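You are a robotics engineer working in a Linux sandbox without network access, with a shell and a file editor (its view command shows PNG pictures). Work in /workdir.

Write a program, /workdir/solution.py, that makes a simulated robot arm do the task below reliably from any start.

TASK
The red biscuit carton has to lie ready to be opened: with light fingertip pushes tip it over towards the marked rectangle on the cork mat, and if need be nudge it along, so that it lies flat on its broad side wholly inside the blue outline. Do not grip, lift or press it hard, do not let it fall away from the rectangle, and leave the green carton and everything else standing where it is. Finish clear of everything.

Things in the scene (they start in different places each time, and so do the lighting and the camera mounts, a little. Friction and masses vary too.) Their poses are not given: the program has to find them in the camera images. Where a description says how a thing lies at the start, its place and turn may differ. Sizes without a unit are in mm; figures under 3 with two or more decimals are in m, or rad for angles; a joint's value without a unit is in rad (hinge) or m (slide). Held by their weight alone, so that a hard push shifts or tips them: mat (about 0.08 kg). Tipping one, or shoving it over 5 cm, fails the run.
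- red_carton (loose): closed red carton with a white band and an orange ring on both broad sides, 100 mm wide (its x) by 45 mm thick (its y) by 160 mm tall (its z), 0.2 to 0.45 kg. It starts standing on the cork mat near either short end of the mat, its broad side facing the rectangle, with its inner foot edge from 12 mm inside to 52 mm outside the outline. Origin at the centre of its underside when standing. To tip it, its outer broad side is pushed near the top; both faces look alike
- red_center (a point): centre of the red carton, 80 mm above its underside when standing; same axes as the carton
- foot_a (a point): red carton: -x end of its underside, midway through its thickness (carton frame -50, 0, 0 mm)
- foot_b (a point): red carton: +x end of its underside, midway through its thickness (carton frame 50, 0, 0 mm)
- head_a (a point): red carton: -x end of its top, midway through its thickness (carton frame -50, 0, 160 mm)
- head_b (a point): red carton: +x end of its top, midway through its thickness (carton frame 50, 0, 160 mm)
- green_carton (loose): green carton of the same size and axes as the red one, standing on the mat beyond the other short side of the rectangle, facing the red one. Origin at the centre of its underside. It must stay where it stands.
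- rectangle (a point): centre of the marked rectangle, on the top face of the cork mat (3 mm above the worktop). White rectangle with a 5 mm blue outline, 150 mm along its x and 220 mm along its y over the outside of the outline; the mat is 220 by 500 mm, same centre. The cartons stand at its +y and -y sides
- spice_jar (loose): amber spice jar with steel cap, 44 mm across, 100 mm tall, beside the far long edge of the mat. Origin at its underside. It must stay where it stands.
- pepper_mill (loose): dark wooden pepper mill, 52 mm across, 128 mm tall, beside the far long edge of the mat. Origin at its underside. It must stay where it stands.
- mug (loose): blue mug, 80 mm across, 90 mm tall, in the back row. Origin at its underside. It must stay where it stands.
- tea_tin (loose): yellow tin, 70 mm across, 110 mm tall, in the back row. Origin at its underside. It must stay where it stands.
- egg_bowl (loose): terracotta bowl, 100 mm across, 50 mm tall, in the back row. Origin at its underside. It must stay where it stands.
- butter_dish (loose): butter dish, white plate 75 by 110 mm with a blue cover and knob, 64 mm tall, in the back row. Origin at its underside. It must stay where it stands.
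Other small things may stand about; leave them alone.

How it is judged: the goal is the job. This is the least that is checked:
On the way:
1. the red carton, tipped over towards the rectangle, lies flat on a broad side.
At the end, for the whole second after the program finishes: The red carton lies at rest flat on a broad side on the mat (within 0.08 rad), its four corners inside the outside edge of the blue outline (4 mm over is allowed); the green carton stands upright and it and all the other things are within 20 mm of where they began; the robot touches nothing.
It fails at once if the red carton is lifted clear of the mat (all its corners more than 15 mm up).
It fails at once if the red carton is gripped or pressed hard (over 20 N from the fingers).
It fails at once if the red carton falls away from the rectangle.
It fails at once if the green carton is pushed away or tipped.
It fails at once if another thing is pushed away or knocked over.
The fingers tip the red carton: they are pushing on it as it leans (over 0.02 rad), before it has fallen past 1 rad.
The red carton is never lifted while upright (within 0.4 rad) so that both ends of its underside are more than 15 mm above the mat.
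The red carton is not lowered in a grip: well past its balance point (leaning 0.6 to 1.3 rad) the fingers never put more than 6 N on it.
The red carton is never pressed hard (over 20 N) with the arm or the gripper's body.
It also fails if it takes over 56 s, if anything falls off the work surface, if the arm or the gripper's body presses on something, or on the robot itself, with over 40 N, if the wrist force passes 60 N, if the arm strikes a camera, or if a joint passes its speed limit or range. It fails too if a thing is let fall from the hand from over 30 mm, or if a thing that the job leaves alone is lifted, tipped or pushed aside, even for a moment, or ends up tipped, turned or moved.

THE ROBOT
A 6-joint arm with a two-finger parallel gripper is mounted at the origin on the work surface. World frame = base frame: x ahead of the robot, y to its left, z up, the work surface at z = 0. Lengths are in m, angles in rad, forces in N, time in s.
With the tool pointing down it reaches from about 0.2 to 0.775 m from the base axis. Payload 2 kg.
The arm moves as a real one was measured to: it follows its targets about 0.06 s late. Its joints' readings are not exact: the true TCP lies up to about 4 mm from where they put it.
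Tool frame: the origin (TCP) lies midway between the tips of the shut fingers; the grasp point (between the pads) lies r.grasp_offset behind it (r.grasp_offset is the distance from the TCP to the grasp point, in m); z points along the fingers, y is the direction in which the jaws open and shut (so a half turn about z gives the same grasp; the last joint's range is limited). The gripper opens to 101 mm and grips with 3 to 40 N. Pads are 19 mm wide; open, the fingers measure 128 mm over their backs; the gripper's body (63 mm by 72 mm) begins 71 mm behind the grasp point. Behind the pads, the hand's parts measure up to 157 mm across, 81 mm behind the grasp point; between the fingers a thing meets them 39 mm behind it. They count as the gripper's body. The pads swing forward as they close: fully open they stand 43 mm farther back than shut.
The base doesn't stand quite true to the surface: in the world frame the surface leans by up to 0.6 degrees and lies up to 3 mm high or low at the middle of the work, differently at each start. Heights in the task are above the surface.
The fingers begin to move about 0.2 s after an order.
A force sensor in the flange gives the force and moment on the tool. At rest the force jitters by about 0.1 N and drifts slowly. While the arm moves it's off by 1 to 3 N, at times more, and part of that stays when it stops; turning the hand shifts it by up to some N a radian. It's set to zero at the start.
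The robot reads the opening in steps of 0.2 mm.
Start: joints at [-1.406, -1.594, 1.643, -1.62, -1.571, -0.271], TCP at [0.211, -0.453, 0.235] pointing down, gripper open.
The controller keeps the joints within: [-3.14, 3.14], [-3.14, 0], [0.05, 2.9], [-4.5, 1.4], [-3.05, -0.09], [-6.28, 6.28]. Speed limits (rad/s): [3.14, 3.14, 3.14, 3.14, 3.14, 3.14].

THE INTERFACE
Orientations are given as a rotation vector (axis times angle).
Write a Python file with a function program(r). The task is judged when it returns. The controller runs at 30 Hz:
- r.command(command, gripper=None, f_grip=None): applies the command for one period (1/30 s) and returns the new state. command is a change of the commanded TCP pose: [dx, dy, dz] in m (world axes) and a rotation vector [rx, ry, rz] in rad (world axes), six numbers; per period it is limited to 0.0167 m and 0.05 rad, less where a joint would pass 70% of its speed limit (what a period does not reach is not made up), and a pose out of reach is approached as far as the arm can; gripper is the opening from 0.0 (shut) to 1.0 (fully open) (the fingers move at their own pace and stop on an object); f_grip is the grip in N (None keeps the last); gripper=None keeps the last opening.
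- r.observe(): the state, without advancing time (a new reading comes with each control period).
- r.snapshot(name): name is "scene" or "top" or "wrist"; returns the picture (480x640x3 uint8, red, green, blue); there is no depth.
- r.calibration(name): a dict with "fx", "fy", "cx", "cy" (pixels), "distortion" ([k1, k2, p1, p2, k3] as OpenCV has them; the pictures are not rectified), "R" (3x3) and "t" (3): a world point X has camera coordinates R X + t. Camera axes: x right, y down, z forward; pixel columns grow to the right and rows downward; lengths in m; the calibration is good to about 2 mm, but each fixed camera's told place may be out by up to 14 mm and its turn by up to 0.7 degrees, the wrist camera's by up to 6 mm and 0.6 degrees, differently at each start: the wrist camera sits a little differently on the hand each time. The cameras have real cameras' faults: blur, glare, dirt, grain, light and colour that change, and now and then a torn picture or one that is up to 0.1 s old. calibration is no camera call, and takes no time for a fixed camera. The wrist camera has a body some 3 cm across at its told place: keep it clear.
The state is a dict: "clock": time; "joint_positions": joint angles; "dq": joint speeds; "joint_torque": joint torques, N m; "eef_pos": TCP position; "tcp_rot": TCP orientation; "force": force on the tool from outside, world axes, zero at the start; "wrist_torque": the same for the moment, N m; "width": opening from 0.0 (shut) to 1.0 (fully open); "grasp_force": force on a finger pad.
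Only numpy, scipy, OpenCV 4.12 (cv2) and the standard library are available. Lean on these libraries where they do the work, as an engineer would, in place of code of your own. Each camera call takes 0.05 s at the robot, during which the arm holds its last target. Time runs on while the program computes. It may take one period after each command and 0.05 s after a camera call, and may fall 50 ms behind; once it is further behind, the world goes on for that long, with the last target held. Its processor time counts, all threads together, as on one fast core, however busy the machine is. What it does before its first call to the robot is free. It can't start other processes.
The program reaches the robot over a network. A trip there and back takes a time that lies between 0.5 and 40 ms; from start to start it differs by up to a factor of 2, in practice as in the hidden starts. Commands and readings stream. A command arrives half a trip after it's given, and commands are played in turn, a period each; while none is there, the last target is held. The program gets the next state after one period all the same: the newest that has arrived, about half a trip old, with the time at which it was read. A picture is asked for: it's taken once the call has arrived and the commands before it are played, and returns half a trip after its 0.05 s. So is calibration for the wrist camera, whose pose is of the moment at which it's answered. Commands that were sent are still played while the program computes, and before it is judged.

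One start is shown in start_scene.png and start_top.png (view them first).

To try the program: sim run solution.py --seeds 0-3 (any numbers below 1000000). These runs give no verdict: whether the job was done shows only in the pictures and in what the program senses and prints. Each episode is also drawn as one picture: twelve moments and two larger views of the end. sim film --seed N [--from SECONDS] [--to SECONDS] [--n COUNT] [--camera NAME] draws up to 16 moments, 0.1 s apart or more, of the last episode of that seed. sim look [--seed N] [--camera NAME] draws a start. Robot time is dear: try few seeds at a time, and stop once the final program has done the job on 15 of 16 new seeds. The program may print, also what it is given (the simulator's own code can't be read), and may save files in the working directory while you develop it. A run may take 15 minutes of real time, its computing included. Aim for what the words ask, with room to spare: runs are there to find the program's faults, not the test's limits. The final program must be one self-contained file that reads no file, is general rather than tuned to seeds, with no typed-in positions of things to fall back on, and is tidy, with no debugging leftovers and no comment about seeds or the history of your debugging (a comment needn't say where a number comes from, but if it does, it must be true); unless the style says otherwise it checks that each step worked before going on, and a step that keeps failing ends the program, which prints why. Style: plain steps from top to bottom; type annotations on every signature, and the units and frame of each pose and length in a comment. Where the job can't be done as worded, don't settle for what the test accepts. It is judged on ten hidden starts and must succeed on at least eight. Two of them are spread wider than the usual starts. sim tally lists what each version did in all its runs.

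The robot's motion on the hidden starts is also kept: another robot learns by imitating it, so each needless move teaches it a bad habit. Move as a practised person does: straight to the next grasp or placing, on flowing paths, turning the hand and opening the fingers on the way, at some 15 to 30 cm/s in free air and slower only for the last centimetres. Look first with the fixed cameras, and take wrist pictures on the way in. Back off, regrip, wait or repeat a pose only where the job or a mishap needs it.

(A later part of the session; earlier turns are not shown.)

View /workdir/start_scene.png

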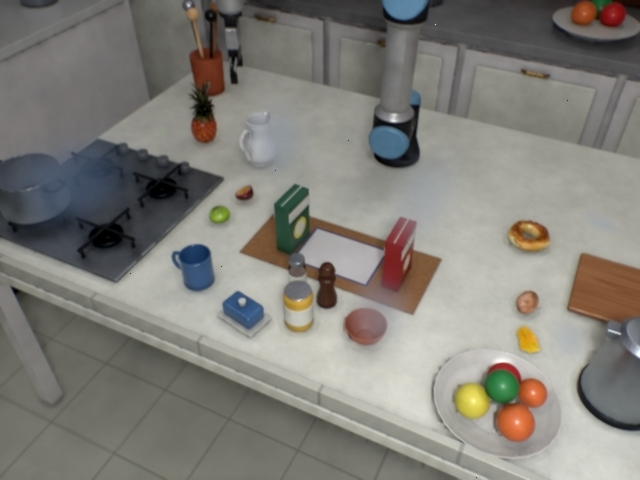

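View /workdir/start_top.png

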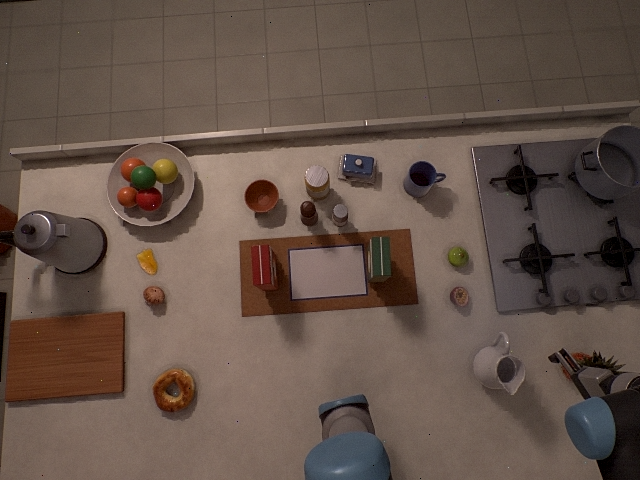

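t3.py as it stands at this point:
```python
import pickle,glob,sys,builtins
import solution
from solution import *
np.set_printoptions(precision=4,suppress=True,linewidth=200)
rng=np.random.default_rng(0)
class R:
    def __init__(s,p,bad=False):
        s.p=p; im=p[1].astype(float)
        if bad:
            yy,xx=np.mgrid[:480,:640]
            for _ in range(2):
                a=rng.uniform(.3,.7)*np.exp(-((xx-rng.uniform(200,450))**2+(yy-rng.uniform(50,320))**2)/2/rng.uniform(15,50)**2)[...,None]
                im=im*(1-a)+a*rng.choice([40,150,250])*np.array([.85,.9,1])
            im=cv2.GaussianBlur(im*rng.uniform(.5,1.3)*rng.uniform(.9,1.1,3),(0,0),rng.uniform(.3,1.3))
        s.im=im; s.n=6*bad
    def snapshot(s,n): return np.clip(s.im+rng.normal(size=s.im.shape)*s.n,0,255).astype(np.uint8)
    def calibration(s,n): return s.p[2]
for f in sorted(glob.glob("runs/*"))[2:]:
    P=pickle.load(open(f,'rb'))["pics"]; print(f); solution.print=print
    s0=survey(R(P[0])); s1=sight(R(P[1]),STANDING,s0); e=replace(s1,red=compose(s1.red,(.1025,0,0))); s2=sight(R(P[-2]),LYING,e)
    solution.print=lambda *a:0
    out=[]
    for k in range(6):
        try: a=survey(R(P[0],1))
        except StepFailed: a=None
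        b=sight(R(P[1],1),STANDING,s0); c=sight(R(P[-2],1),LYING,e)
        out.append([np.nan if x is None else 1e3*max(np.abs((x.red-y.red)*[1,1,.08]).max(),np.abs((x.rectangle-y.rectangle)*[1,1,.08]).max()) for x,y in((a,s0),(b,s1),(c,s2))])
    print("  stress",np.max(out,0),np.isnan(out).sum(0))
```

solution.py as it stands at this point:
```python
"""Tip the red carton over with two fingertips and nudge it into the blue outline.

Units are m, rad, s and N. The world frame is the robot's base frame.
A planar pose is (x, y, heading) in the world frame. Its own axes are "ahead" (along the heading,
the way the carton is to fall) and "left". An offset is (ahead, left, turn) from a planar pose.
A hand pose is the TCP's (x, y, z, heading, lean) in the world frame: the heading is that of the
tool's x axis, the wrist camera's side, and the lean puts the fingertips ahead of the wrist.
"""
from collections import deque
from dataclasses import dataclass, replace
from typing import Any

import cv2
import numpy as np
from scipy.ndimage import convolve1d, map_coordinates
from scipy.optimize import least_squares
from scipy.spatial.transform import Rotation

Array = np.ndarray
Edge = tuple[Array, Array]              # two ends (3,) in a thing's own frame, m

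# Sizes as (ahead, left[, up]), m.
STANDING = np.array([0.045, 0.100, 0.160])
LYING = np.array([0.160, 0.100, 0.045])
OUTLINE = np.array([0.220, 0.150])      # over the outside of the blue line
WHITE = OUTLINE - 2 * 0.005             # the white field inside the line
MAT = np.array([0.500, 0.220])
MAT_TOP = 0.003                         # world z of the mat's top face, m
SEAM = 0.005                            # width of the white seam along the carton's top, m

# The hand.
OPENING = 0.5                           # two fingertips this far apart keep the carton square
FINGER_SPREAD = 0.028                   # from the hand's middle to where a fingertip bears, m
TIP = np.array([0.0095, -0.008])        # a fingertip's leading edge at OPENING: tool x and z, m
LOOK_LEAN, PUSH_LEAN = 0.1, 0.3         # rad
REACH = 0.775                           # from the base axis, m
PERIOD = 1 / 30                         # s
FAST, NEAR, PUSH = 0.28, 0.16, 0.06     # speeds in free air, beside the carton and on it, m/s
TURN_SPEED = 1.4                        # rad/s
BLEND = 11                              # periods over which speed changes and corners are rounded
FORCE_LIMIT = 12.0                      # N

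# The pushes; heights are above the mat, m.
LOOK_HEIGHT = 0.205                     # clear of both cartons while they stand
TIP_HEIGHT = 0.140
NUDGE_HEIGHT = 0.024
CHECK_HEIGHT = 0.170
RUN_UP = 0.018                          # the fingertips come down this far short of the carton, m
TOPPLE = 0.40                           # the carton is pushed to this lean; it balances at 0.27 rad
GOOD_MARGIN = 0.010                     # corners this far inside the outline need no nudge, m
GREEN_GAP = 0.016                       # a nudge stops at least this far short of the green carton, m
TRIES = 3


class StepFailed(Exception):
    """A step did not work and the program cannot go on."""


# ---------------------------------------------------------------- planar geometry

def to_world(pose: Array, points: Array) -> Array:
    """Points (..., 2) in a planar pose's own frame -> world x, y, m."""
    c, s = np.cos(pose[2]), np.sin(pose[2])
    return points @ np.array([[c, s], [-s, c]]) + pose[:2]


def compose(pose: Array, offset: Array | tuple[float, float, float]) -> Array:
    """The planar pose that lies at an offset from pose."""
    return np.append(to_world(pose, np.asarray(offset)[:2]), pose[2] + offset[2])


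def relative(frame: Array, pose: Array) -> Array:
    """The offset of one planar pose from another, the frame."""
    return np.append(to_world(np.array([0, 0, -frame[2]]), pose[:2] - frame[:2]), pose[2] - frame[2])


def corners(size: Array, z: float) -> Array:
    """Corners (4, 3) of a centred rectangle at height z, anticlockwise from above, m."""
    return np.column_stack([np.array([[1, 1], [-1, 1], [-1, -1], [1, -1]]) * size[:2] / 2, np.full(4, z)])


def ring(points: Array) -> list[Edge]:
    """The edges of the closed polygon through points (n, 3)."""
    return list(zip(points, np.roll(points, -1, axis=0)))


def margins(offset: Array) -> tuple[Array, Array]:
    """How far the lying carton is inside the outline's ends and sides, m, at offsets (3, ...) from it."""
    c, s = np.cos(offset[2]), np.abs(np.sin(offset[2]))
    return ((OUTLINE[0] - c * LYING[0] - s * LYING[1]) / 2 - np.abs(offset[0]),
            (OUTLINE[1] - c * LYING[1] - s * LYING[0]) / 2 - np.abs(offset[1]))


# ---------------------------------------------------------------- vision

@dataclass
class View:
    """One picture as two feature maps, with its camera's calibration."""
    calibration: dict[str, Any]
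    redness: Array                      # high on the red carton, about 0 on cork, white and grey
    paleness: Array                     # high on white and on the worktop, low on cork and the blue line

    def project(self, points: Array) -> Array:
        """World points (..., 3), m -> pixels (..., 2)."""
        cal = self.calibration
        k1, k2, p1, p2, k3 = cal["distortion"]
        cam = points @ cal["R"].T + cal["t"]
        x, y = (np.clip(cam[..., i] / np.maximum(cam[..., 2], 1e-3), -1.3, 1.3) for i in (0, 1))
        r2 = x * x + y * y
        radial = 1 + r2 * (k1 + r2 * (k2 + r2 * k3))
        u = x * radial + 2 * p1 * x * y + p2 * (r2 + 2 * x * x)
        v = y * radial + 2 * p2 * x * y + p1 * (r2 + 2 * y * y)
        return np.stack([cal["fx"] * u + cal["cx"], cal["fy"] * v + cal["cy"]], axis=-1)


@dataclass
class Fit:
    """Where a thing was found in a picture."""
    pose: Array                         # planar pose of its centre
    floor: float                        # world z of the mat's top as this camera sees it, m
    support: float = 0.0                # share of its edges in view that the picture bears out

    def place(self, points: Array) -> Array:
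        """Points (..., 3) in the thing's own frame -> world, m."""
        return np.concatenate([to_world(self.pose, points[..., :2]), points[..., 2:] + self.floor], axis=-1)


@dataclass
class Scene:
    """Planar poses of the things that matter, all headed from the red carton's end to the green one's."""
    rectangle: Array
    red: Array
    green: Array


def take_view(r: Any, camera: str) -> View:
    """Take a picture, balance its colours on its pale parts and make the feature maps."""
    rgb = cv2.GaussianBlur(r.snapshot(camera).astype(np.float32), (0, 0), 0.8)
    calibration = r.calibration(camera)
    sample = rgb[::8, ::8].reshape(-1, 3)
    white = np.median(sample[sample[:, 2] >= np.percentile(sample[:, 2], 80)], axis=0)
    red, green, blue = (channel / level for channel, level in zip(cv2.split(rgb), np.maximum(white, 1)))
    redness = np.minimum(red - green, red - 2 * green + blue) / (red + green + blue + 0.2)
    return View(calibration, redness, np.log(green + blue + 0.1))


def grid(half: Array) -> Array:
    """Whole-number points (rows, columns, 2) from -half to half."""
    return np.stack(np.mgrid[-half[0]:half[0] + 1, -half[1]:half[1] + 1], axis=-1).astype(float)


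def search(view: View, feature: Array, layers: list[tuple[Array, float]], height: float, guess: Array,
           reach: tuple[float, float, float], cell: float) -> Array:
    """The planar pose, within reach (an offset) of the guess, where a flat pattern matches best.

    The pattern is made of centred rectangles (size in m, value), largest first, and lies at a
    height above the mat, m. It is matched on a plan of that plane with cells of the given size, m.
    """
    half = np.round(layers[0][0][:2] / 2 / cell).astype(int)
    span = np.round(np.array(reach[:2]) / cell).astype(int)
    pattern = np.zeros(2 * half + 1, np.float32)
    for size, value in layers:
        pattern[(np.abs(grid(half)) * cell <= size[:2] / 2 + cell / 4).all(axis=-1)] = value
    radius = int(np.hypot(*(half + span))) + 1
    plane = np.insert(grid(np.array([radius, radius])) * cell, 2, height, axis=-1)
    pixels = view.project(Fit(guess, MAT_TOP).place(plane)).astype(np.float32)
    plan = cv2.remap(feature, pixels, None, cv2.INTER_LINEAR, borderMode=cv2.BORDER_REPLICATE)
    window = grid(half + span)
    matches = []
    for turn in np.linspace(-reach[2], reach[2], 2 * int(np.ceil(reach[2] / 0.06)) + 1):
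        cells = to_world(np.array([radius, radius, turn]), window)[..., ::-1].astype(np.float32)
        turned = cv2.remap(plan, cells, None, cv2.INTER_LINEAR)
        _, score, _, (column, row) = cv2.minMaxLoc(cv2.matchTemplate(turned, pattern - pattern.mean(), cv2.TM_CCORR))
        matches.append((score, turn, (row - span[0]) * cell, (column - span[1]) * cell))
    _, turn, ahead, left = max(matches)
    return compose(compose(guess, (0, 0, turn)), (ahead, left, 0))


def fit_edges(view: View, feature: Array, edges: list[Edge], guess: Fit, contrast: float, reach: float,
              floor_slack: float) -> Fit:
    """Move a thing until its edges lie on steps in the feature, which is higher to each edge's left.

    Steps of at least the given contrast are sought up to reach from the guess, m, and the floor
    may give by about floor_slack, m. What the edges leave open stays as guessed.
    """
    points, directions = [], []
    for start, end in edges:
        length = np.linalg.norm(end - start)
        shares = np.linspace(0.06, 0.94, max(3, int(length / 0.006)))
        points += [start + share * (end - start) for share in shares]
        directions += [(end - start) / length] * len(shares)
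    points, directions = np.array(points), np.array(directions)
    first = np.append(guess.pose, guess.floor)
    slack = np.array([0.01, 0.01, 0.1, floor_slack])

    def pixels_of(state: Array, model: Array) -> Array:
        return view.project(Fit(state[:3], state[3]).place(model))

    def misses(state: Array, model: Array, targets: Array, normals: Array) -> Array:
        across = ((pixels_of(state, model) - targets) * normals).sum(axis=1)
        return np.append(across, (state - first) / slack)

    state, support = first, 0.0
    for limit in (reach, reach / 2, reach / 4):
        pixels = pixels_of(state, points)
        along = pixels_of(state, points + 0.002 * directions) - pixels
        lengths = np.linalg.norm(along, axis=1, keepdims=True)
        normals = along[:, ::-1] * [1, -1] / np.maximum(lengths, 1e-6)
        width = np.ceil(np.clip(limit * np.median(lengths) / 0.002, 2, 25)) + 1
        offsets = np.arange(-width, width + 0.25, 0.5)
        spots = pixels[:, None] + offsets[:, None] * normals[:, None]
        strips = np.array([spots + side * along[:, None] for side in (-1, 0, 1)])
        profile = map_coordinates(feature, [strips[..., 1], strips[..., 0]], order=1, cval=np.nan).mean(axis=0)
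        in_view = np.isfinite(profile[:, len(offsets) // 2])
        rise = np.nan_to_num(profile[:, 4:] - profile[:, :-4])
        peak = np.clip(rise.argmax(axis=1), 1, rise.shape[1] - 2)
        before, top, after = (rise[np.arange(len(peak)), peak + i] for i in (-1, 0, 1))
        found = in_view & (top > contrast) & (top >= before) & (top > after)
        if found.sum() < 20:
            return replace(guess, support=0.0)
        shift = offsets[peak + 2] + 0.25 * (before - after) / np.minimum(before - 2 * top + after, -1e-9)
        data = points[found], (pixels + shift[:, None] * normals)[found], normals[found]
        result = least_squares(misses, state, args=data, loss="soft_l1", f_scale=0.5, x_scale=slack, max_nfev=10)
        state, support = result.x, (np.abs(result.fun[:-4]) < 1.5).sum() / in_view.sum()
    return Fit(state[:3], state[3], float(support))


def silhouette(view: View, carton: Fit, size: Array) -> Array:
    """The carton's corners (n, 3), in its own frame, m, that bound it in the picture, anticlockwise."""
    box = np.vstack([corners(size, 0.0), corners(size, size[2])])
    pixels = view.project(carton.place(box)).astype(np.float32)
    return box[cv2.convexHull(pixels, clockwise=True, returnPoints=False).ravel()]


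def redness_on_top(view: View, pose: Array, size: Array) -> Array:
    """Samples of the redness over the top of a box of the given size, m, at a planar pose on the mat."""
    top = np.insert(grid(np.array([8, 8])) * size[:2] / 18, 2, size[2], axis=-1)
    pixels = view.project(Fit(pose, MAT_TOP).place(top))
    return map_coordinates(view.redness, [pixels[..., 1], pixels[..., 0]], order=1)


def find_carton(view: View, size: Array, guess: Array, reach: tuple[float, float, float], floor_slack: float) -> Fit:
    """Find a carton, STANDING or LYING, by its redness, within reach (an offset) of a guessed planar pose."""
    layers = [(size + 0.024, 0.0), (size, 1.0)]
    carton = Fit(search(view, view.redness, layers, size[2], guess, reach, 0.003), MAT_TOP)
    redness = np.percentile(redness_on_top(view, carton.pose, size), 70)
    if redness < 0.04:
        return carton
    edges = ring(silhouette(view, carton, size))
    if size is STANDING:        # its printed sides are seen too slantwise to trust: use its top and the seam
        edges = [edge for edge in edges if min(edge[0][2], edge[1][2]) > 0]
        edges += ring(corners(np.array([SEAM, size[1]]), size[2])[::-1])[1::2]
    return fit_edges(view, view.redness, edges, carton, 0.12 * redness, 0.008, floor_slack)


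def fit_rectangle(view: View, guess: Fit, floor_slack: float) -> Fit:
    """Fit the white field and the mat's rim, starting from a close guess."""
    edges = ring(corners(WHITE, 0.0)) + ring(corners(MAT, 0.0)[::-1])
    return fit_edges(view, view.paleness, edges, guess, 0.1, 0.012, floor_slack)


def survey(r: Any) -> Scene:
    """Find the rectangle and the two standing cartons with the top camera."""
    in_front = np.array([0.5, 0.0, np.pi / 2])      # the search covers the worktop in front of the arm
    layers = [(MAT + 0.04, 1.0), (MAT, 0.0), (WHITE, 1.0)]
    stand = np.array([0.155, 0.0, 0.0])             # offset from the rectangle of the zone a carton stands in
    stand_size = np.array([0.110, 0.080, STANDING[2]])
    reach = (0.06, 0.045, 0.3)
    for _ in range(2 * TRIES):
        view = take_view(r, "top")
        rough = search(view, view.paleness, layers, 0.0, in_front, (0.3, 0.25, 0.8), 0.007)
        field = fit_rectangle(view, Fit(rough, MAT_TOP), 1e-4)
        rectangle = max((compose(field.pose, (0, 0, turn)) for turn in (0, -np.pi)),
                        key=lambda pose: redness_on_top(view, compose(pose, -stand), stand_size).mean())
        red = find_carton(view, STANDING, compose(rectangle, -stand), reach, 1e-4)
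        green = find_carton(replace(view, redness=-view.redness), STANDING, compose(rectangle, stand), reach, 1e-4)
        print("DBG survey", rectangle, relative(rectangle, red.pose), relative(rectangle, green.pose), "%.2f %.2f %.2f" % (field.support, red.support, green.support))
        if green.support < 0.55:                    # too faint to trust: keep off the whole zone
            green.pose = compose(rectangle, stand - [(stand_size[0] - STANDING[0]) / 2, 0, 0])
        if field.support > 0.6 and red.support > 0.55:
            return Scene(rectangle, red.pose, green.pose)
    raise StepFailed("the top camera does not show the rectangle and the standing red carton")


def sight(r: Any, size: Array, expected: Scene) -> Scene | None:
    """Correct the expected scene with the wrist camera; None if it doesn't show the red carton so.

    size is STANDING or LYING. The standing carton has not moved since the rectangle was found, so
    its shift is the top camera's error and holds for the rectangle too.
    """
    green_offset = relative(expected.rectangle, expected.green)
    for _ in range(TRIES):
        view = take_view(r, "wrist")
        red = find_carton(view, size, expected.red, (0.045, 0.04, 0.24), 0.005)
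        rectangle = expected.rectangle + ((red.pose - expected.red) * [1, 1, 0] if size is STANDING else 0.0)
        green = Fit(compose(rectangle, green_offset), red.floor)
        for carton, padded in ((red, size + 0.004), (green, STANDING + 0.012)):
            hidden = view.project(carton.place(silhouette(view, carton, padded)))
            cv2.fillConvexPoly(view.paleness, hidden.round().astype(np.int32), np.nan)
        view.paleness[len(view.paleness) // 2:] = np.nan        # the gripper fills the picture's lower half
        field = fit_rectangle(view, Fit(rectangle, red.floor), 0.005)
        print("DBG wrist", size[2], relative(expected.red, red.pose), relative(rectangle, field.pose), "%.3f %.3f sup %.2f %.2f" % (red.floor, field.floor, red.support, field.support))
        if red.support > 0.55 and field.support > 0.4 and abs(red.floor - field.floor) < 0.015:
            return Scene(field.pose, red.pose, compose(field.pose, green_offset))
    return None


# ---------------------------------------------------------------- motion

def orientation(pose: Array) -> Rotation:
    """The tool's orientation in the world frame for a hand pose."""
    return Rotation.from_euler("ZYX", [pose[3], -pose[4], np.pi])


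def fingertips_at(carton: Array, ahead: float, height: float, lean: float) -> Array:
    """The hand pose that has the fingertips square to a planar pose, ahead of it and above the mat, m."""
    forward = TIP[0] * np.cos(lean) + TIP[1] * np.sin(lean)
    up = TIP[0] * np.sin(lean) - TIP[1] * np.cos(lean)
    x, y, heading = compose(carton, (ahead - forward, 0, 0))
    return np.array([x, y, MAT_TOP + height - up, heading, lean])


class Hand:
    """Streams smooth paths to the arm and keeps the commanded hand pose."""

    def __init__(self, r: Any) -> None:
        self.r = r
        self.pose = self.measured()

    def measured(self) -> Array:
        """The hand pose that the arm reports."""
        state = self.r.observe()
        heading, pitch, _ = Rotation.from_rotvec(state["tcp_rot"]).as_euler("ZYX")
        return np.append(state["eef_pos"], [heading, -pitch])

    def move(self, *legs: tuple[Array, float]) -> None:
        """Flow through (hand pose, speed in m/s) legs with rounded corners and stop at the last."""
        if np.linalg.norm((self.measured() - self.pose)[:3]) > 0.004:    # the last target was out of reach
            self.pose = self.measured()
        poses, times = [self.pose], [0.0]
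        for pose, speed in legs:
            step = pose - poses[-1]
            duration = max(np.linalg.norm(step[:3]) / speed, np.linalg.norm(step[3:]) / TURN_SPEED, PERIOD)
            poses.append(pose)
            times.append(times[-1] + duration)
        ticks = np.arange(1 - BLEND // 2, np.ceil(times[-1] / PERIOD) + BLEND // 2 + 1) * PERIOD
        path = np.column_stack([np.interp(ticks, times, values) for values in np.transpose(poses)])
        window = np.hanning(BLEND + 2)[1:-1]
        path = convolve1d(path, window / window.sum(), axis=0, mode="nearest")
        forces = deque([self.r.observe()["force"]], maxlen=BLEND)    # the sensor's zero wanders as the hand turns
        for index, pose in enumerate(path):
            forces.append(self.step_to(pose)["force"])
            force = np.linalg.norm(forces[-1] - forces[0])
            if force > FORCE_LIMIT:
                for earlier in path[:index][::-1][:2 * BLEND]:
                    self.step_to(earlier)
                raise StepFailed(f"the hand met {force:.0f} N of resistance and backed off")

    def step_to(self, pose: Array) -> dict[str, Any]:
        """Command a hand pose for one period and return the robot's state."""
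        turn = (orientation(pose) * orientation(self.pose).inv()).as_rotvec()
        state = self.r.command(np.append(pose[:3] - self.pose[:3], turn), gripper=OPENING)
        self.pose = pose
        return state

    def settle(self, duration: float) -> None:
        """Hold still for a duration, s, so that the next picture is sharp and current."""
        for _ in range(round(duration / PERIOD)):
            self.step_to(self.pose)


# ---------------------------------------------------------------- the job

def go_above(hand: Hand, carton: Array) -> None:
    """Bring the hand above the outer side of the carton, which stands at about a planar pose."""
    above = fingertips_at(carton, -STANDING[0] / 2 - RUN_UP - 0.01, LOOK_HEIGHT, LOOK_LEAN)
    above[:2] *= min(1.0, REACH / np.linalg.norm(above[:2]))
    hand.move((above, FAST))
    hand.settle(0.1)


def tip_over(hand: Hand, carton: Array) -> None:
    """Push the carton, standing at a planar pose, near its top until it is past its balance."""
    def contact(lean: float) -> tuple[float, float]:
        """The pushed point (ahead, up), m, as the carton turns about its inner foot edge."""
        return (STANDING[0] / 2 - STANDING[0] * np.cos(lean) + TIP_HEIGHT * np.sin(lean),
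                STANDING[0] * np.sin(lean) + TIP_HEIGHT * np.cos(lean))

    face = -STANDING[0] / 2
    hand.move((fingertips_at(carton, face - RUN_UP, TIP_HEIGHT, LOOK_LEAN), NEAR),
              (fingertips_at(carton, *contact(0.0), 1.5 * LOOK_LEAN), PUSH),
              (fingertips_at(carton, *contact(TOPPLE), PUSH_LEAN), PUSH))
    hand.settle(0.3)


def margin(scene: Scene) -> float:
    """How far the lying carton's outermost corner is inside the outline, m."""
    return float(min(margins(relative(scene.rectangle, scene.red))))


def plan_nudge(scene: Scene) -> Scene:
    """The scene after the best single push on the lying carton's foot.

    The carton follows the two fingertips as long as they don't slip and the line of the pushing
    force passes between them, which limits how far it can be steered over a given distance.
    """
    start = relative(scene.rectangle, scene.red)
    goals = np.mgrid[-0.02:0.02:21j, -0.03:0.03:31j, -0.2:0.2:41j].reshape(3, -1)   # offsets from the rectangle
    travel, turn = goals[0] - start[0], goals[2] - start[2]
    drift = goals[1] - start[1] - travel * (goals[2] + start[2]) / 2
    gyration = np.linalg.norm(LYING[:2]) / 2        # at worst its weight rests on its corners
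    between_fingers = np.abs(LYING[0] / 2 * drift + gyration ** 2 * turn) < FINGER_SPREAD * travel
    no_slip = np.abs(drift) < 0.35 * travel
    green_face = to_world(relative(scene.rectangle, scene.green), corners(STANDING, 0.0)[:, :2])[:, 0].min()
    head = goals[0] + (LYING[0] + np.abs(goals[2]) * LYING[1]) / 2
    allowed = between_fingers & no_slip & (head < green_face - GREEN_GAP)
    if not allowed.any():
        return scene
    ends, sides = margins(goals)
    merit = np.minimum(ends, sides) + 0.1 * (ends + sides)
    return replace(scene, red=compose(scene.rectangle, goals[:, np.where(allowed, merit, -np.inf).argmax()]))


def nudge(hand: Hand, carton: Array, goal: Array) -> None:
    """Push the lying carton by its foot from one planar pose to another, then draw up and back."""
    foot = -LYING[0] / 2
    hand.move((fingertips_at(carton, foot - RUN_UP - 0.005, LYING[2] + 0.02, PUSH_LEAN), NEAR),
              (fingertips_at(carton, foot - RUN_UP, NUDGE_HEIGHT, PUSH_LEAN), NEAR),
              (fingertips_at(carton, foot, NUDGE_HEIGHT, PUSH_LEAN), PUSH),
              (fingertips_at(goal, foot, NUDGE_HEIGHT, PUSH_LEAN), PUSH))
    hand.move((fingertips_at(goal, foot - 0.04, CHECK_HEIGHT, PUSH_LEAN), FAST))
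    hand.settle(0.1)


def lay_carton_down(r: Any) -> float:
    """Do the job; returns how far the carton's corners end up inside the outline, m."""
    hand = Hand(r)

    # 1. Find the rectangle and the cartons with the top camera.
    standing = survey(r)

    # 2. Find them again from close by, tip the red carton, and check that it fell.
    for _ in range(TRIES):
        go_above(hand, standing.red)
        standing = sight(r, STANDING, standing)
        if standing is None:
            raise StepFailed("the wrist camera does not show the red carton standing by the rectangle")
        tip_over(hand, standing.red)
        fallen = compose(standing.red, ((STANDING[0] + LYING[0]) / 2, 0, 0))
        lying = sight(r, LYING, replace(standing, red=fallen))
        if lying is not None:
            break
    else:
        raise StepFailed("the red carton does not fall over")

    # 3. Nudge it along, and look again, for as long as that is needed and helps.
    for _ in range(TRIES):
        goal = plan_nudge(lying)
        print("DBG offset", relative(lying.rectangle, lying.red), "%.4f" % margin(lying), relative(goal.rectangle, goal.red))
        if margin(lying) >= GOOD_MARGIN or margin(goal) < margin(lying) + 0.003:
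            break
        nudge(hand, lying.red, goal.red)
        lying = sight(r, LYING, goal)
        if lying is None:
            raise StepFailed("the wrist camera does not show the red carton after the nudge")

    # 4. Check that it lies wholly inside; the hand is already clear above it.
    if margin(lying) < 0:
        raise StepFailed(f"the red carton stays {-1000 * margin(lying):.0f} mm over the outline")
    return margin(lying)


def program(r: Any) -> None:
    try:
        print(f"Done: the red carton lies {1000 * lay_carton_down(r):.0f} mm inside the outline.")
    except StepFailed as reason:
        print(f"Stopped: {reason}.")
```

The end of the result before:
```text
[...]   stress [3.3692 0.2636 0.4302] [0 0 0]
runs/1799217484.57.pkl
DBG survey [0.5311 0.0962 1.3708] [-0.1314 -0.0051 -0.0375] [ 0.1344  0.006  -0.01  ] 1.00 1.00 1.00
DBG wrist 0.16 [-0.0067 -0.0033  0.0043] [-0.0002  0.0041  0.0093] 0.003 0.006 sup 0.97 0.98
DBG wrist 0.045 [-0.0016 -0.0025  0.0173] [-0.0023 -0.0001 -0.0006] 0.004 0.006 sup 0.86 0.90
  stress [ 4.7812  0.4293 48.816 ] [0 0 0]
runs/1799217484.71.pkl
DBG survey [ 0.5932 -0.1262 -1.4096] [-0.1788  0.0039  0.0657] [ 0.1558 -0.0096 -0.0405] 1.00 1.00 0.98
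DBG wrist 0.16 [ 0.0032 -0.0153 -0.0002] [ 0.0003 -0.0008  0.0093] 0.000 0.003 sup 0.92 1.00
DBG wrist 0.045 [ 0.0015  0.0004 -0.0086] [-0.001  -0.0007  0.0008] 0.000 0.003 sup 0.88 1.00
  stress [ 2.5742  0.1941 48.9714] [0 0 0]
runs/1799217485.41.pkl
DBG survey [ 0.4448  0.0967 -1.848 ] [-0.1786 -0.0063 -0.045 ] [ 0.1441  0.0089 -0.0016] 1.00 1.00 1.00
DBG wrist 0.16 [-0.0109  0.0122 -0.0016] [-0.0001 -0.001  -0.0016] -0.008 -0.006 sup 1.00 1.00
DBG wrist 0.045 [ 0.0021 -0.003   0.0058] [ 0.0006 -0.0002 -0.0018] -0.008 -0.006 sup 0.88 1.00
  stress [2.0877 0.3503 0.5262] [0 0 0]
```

```bash
cd /workdir; python3 - <<'E'
s=open("solution.py").read()
def rep(a,b):
    global s
    assert s.count(a)==1,a
    s=s.replace(a,b)
rep("SEAM = 0.005                            # width of the white seam along the carton's top, m\n",
"""SEAM = np.array([0.005, 0.100])         # the white seam on the standing carton's top
BAND = np.array([0.032, 0.100])         # the white band on the lying carton's upper side
BAND_AHEAD = 0.045                      # from the lying carton's centre to the band's, m
""")
rep("layers: list[tuple[Array, float]], height","layers: list[Layer], height")
rep("# Sizes as","Layer = tuple[Array, float, float]      # a flat rectangle: size (m), how far ahead its centre is (m), value\n\n# Sizes as")
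rep("frame, m\n\nLayer","frame, m\nLayer")
rep("""The pattern is made of centred rectangles (size in m, value), largest first, and lies at a
    height above the mat, m. It is matched on a plan of that plane with cells of the given size, m.""",
"""The pattern is painted in layers, the largest first, and lies at a height above the mat, m.
    It is matched on a plan of that plane with cells of the given size, m.""")
rep("""    for size, value in layers:
        pattern[(np.abs(grid(half)) * cell <=""","""    for size, ahead, value in layers:
        pattern[(np.abs(grid(half) * cell - [ahead, 0]) <=""")
rep("""    layers = [(size + 0.024, 0.0), (size, 1.0)]
""","""    stripe, ahead = (SEAM, 0.0) if size is STANDING else (BAND, BAND_AHEAD)
    layers = [(size + 0.024, 0.0, 0.0), (size, 0.0, 1.0), (stripe, ahead, 0.0)]
""")
rep("""use its top and the seam
""","""use only its top
""")
rep("""        edges += ring(corners(np.array([SEAM, size[1]]), size[2])[::-1])[1::2]
""","""    edges += ring(corners(stripe, size[2])[::-1] + [ahead, 0, 0])[1::2]
""")
rep("[(MAT + 0.04, 1.0), (MAT, 0.0), (WHITE, 1.0)]","[(MAT + 0.04, 0.0, 1.0), (MAT, 0.0, 0.0), (WHITE, 0.0, 1.0)]")
rep("guess, 0.1, 0.012, floor_slack","guess, 0.1, 0.018, floor_slack")
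open("solution.py","w").write(s)
E
python3 t3.py | grep -v survey | grep -v runs
cat > t5.py <<'E'
exec(open("t3.py").read().split("for f in sorted")[0])
T=[]
for f in sorted(glob.glob("data/*")):
    d=pickle.load(open(f,'rb')); p=(0,d["top"][0],d["top_cal"]); last=[]
    solution.print=lambda *a:last.append(a)
    s0=survey(R(p))
    for k in range(8):
        r=R(p,1)
        try: a=survey(r)
        except StepFailed: print(f,"FAIL",last[-1]); T.append(r.snapshot(0)[160:360,170:490]); continue
        e=np.array([(a.red-s0.red),(a.rectangle-s0.rectangle),(a.green-s0.green)])
        if np.abs(e[:2]*[1,1,.08]).max()>.008: print(f,e.ravel(),last[-1][-1]); T.append(r.snapshot(0)[160:360,170:490])
T=T[:12]; T+=[T[0]*0]*(12-len(T))
cv2.imwrite("f.png",np.vstack([np.hstack(T[i:i+4]) for i in (0,4,8)])[...,::-1])
E
python3 t5.py
```

View /workdir/f.png

```text
DBG wrist 0.16 [-0.0051  0.0061  0.0127] [-0.0002  0.003   0.0177] 0.002 0.005 sup 1.00 1.00
DBG wrist 0.045 [ 0.0026  0.0006 -0.0082] [-0.0011 -0.0011  0.0001] 0.003 0.005 sup 0.91 0.94
  stress [4.8855 0.4148 0.4163] [0 0 0]
DBG wrist 0.16 [-0.0234 -0.0014  0.0016] [-0.0009  0.0027  0.007 ] 0.000 0.003 sup 1.00 1.00
DBG wrist 0.045 [0.0021 0.001  0.0131] [ 0.0001 -0.0008 -0.0002] 0.000 0.002 sup 0.91 1.00
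  stress [4.1734 0.2552 0.6325] [0 0 0]
DBG wrist 0.16 [ 0.0015  0.0001 -0.0116] [-0.0007  0.0031  0.0059] 0.001 0.003 sup 1.00 1.00
DBG wrist 0.045 [ 0.0022 -0.0011  0.0044] [-0.0002 -0.0012 -0.0016] 0.002 0.004 sup 0.91 1.00
  stress [3.2027 0.1914 0.2696] [0 0 0]
DBG wrist 0.16 [ 0.0032 -0.      0.0113] [ 0.0019 -0.0005  0.009 ] -0.005 -0.002 sup 1.00 1.00
DBG wrist 0.045 [-0.0023  0.0005  0.0039] [-0.0002  0.0001 -0.    ] -0.004 -0.002 sup 0.94 1.00
  stress [2.3896 0.2508 0.1511] [0 0 0]
DBG wrist 0.16 [-0.0086  0.0009  0.0085] [-0.0021 -0.0011  0.0059] -0.000 0.002 sup 1.00 1.00
DBG wrist 0.045 [ 0.0007 -0.0015 -0.0144] [ 0.    -0.    -0.002] -0.001 0.002 sup 0.92 1.00
  stress [3.7417 0.2193 0.2459] [0 0 0]
DBG wrist 0.16 [-0.0033  0.003  -0.003 ] [-0.0021 -0.0005 -0.0013] 0.006 0.008 sup 0.96 0.99
DBG wrist 0.045 [-0.0004 -0.0002 -0.0049] [-0.0009 -0.0011  0.0019] 0.005 0.007 sup 0.88 0.98
  stress [3.2863 0.1428 0.3859] [0 0 0]
DBG wrist 0.16 [-0.0047  0.0026  0.0122] [-0.0001  0.0017  0.0129] -0.003 0.001 sup 1.00 1.00
DBG wrist 0.045 [ 0.0008  0.0013 -0.006 ] [ 0.0008 -0.0008  0.0015] -0.002 0.000 sup 0.91 1.00
  stress [3.3871 0.1776 0.2172] [0 0 0]
DBG wrist 0.16 [-0.0067 -0.0034  0.006 ] [-0.0002  0.0041  0.0093] 0.003 0.006 sup 0.97 0.98
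DBG wrist 0.045 [-0.0014 -0.0025  0.0169] [-0.0022 -0.0001 -0.0006] 0.004 0.006 sup 0.91 0.90
  stress [2.3652 0.147  0.3477] [0 0 0]
DBG wrist 0.16 [ 0.0032 -0.0153 -0.0002] [ 0.0003 -0.0008  0.0093] 0.000 0.003 sup 0.92 1.00
DBG wrist 0.045 [ 0.0017  0.0004 -0.0078] [-0.001  -0.0007  0.0008] 0.001 0.003 sup 0.91 1.00
  stress [0.6744 0.4394 0.2472] [0 0 0]
DBG wrist 0.16 [-0.0109  0.0122 -0.0016] [-0.0001 -0.001  -0.0016] -0.008 -0.006 sup 1.00 1.00
DBG wrist 0.045 [ 0.0024 -0.003   0.0049] [ 0.0005 -0.0002 -0.0018] -0.007 -0.006 sup 0.91 1.00
  stress [   nan 0.2186 0.1673] [1 0 0]
data/c0_1799216837.pkl [ 0.0119 -0.0029 -0.0224 -0.     -0.0004  0.0008 -0.0034  0.0023  0.0659] 0.81 0.76 0.73
data/c0_1799216837.pkl [ 0.0191 -0.0042 -0.0121 -0.0001 -0.      0.0004 -0.0024  0.0012  0.0376] 0.94 0.78 0.82
data/c11_1799216868.pkl FAIL ('DBG survey', array([ 0.611 , -0.1193, -0.7311]), array([-0.134 , -0.0375,  0.3   ]), array([ 0.1298, -0.0224,  0.2306]), '0.08 0.00 0.69')
data/c13_1799216872.pkl [-0.0178  0.0033  0.007   0.     -0.0001 -0.0003 -0.0026  0.0011 -0.0072] 1.00 0.78 0.71
data/c15_1799216873.pkl FAIL ('DBG survey', array([ 0.5975, -0.0467, -1.8421]), array([-0.128,  0.006,  0.   ]), array([ 0.1268, -0.0002,  0.0598]), '0.78 0.00 0.67')
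data/c1_1799216855.pkl [ 0.0148  0.0006  0.0344  0.     -0.0002  0.0006 -0.0031 -0.003   0.0041] 0.88 0.71 0.60
data/c2_1799216856.pkl FAIL ('DBG survey', array([ 0.6006, -0.363 , -1.9525]), array([-0.1682,  0.0022,  0.3   ]), array([ 0.1734, -0.0508, -0.24  ]), '0.12 0.00 0.00')
data/c3_1799216856.pkl FAIL ('DBG survey', array([ 0.6954, -0.3429, -1.723 ]), array([-0.208 , -0.0198, -0.1677]), array([ 0.1417, -0.0122,  0.1434]), '0.12 0.69 0.65')
data/c8_1799216863.pkl [-0.0231 -0.0042 -0.0045  0.      0.      0.0003 -0.0054 -0.0002  0.025 ] 1.00 0.87 0.75
```

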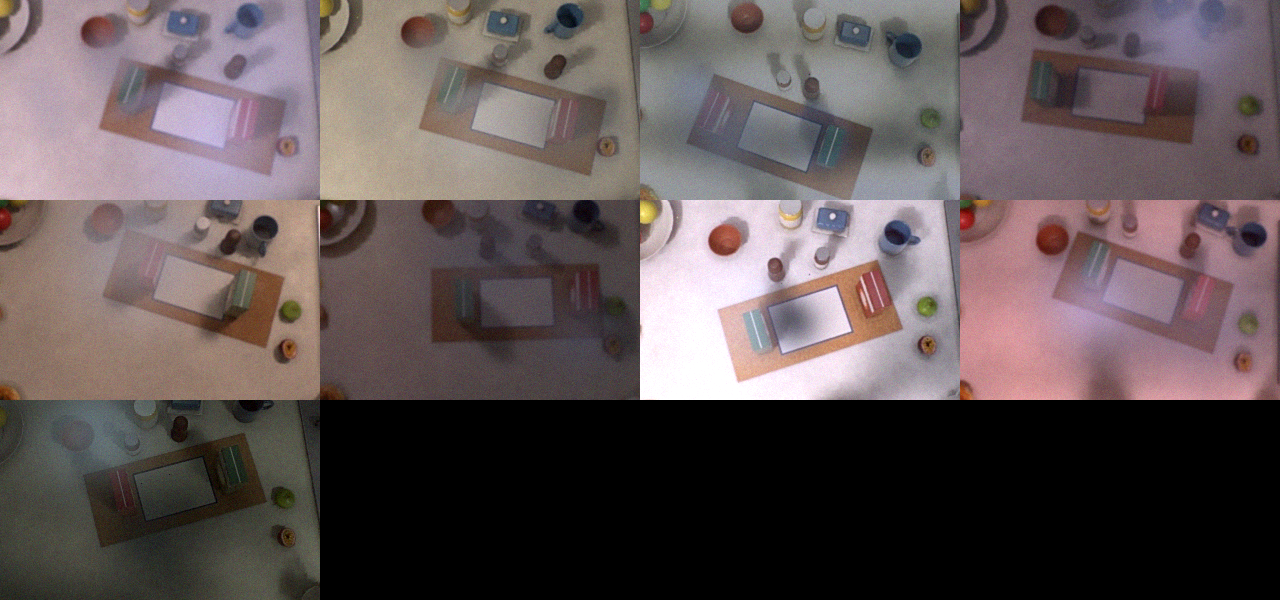

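```bash
cd /workdir; python3 - <<'E'
s=open("solution.py").read()
def rep(a,b):
    global s
    assert s.count(a)==1,a
    s=s.replace(a,b)
rep("""    window = grid(half + span)
""","""    plan -= cv2.GaussianBlur(plan, (0, 0), 4)       # glare, dirt and shadows are broad and soft
    plan = np.tanh(plan / (2 * plan.std() + 1e-6))  # faint edges count nearly as much as strong ones
    window = grid(half + span)
""")
rep("""    for _ in range(2 * TRIES):
        view = take_view(r, "top")""","""    for camera in ["top"] * TRIES + ["scene"] * TRIES:
        view = take_view(r, camera)""")
rep("with the top camera.\"\"\"","with the top camera, or else the scene camera.\"\"\"")
rep("the top camera does not show the rectangle","the fixed cameras do not show the rectangle")
rep("is the top camera's error","is the fixed camera's error")
rep("cartons with the top camera.\n","cartons with the fixed cameras.\n")
rep("if redness < 0.04:","if redness < 0.025:")
open("solution.py","w").write(s)
E
python3 t3.py | grep stress; python3 t5.py
cat > t6.py <<'E'
exec(open("t3.py").read().split("for f in sorted")[0])
for f in sorted(glob.glob("data/*")):
    d=pickle.load(open(f,'rb')); last=[]
    solution.print=lambda *a:last.append(a)
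    s0=survey(R((0,d["top"][0],d["top_cal"])))
    try: a=survey(R((0,d["scene"][0],d["scene_cal"])))
    except StepFailed: print("FAIL",last[-1]); continue
    print(a.red-s0.red, relative(a.rectangle,a.red)-relative(s0.rectangle,s0.red), relative(a.rectangle,a.green)-relative(s0.rectangle,s0.green),last[0][-1],last[-1][-1])
E
python3 t6.py
```

```text
  stress [4.8855 0.4148 0.4163] [0 0 0]
  stress [2.8369 0.2489 0.6341] [0 0 0]
  stress [2.6922 0.1914 0.2696] [0 0 0]
  stress [2.3888 0.2508 0.1511] [0 0 0]
  stress [3.6916 0.219  0.2459] [0 0 0]
  stress [3.2967 0.1422 0.3859] [0 0 0]
  stress [3.3608 0.1776 0.2175] [0 0 0]
  stress [2.3653 0.1398 0.3479] [0 0 0]
  stress [0.6744 0.4394 0.2472] [0 0 0]
  stress [6.177  0.3262 0.4372] [0 0 0]
data/c0_1799216837.pkl [ 0.0119 -0.0029 -0.0224 -0.     -0.0003  0.0009 -0.0034  0.0023  0.0659] 0.81 0.76 0.73
data/c11_1799216868.pkl FAIL ('DBG survey', array([ 0.4448,  0.0967, -1.8468]), array([-0.179, -0.006,  0.   ]), array([0.1442, 0.0084, 0.0037]), '0.84 0.00 1.00')
data/c13_1799216872.pkl [-0.0171  0.0036  0.0661 -0.      0.0001  0.0006  0.0018 -0.0012 -0.0051] 0.93 0.76 0.75
data/c8_1799216863.pkl [ 0.0101  0.0008 -0.0123 -0.      0.      0.0003  0.0004 -0.0002  0.0409] 1.00 0.87 0.78
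[-0.0289  0.0004  0.0168] [ 0.0013 -0.0021  0.0123] [-0.0002 -0.0012  0.0089] 0.97 1.00 0.95 0.72 0.71 0.71
[ 0.0143  0.0206 -0.0054] [ 0.006  -0.0031 -0.0121] [ 0.0037 -0.003  -0.0085] 0.95 1.00 1.00 0.73 0.71 0.71
[ 0.0175 -0.0114 -0.0137] [-0.003   0.0048 -0.0092] [-0.0216 -0.0089  0.0016] 1.00 1.00 1.00 0.82 0.71 0.45
[ 0.0243 -0.     -0.0183] [ 0.0065 -0.0074 -0.0155] [ 0.0054 -0.0065  0.0085] 1.00 1.00 1.00 0.75 0.69 0.71
[-0.005   0.0018 -0.0167] [ 0.0066 -0.0067 -0.0188] [ 0.0015 -0.0054  0.0008] 0.99 1.00 1.00 0.82 0.71 0.71
[ 0.0192 -0.0013  0.0728] [0.0029 0.0062 0.0741] [-0.0033  0.0091 -0.0088] 1.00 1.00 1.00 0.83 0.62 0.69
FAIL ('DBG survey', array([ 0.6074, -0.0308, -1.8416]), array([-0.123 ,  0.0084, -0.0427]), array([ 0.1262,  0.0075, -0.0565]), '0.58 0.71 0.78')
[ 0.0195  0.018  -0.0388] [ 0.0067 -0.0073 -0.0418] [ 0.0024 -0.0068 -0.0228] 1.00 1.00 1.00 0.82 0.71 0.71
[ 0.0382 -0.0038 -0.0189] [ 0.0069 -0.0078 -0.0288] [ 0.0038 -0.0073 -0.0139] 1.00 1.00 1.00 0.81 0.69 0.69
[-0.0067 -0.0149 -0.0046] [ 0.0003 -0.0003 -0.0192] [ 0.0062  0.0021 -0.0317] 1.00 1.00 1.00 0.62 0.58 0.87
[ 0.0105  0.029  -0.014 ] [ 0.0144 -0.0102 -0.0284] [ 0.0021 -0.0092 -0.0385] 0.99 1.00 1.00 0.66 0.71 0.69
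[ 0.0012 -0.0104  0.0201] [-0.0045  0.0039  0.0033] [-0.0006  0.0019  0.0145] 0.95 1.00 1.00 0.82 0.71 0.71
[0.0151 0.     0.0032] [ 0.0009  0.0013 -0.0015] [-0.0024  0.0033 -0.0287] 1.00 1.00 0.98 0.78 0.85 0.69
[-0.0093  0.0142 -0.0291] [ 0.003  -0.0076 -0.0253] [ 0.0017 -0.0056 -0.0189] 1.00 1.00 1.00 0.85 0.71 0.71
[0.0225 0.0087 0.0045] [-0.0024  0.0034  0.0124] [-0.0313  0.0081  0.0265] 1.00 1.00 1.00 0.81 0.71 0.00
[-0.0037  0.0108 -0.0101] [-0.0004  0.0066 -0.0203] [-0.003   0.0048  0.0203] 1.00 1.00 0.98 0.85 0.69 0.82
```

```bash
cd /workdir; python3 - <<'E'
s=open("solution.py").read()
def rep(a,b):
    global s
    assert s.count(a)==1,a
    s=s.replace(a,b)
rep("    green: Array\n","    green: Array\n    rough: bool = False                 # seen by a fixed camera only: may be off as a whole by a few cm\n")
rep("return Scene(rectangle, red.pose, green.pose)","return Scene(rectangle, red.pose, green.pose, rough=True)")
rep("""The standing carton has not moved since the rectangle was found, so
    its shift is the fixed camera's error and holds for the rectangle too.""","""In a rough scene the carton's shift is the fixed camera's error,
    so it holds for the rectangle too.""")
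rep("if size is STANDING else 0.0)","if expected.rough else 0.0)")
rep("field.support > 0.6","field.support > 0.5")
open("solution.py","w").write(s)
E
cat solution.py wrap.txt > dev.py; cat >> dev.py <<'E'
_tip, _nudge, n = tip_over, nudge, [0, 0]
def tip_over(h, c):
    global TOPPLE
    TOPPLE = 0.4 if n[0] else 0.15; n[0] += 1; _tip(h, c)
def nudge(h, c, g):
    n[1] += 1; _nudge(h, c, g if n[1] > 1 else compose(c, (0.012, 0.004, 0.03)))
E
sim run dev.py --seeds 13,9 || sim run dev.py --seeds 13
```

```text
seed 13: ran (11.84 s, 0.05 s of it while the program computed)
  peaks (forces smoothed over 0.04 s; joint_speed as a share of its limit): {'wrist_N': 1.52, 'joint_speed': 0.29}
  printed:
    DBG survey [0.5843 0.0713 1.4251] [-0.1257 -0.0073 -0.0418] [0.18   0.0088 0.0342] 0.99 1.00 1.00
    DBG wrist 0.16 [-0.0092  0.0062 -0.0108] [-0.0001  0.0022  0.0066] 0.002 0.005 sup 1.00 1.00
    DBG wrist 0.045 [-0.0362 -0.0317  0.0077] [ 0.0053 -0.0001  0.0007] 0.003 0.006 sup 0.22 0.88
    DBG wrist 0.045 [-0.0363 -0.0318  0.006 ] [ 0.0053 -0.0001  0.0005] 0.003 0.006 sup 0.22 0.88
    DBG wrist 0.045 [-0.0363 -0.0317  0.0063] [ 0.0053 -0.0001  0.0006] 0.003 0.006 sup 0.22 0.88
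    DBG wrist 0.16 [-0.0087  0.0001 -0.0001] [-0.      0.0001 -0.    ] 0.001 0.005 sup 0.99 1.00
    DBG wrist 0.045 [ 0.0041 -0.0003  0.0096] [ 0.0027 -0.0001 -0.003 ] 0.007 0.005 sup 0.89 0.92
    DBG offset [-0.0306 -0.0147 -0.0467] -0.0029 [ 0.01  -0.004 -0.03 ]
    DBG wrist 0.045 [-0.0249 -0.0088  0.0059] [-0.0041  0.      0.0019] 0.001 0.005 sup 0.94 0.96
    DBG offset [-0.0111 -0.0121 -0.0259] 0.0109 [ 0.01  -0.006 -0.02 ]
    Done: the red carton lies 11 mm inside the outline.
    runs/1799217726.83.pkl
seed 9: ran (16.28 s, 0.05 s of it while the program computed)
  peaks (forces smoothed over 0.04 s; joint_speed as a share of its limit): {'wrist_N': 1.56, 'joint_speed': 0.26}
  printed:
    DBG survey [ 0.5932 -0.1262 -1.4096] [-0.1788  0.0039  0.0657] [ 0.1558 -0.0096 -0.0405] 1.00 1.00 0.98
    DBG wrist 0.16 [ 0.0032 -0.0153 -0.0002] [ 0.0003 -0.0008  0.0094] 0.000 0.003 sup 0.91 1.00
    DBG wrist 0.045 [-0.0348  0.0347 -0.0399] [-0.0014 -0.0004 -0.0021] 0.003 0.004 sup 0.34 1.00
    DBG wrist 0.045 [-0.0348  0.0347 -0.0402] [-0.0014 -0.0004 -0.0021] 0.003 0.004 sup 0.33 1.00
    DBG wrist 0.045 [-0.0348  0.0346 -0.0404] [-0.0014 -0.0004 -0.0022] 0.003 0.004 sup 0.33 1.00
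    DBG wrist 0.16 [-0.0086 -0.     -0.    ] [-0.0002 -0.0001  0.0005] 0.001 0.003 sup 0.92 1.00
    DBG wrist 0.045 [ 0.0098  0.0011 -0.0086] [-0.001  -0.0006 -0.    ] 0.001 0.003 sup 0.91 1.00
    DBG offset [-0.0744  0.0139  0.0471] -0.0467 [0. 0. 0.]
    DBG wrist 0.045 [-0.0594  0.0186  0.078 ] [ 0.0002 -0.     -0.0003] -0.001 0.003 sup 0.92 1.00
    DBG offset [-0.0596  0.0186  0.0783] -0.0333 [0.01  0.006 0.   ]
    DBG wrist 0.045 [0.0036 0.0006 0.005 ] [-0.0002 -0.0002  0.    ] -0.002 0.003 sup 0.92 1.00
    DBG offset [0.0138 0.0068 0.005 ] 0.0160 [0.018 0.006 0.   ]
    Done: the red carton lies 16 mm inside the outline.
    runs/1799217729.84.pkl
seed 9 drawn, picture: /workdir/pics/film_30_9.png
seed 13 drawn, picture: /workdir/pics/film_30_13.png
2 run
```

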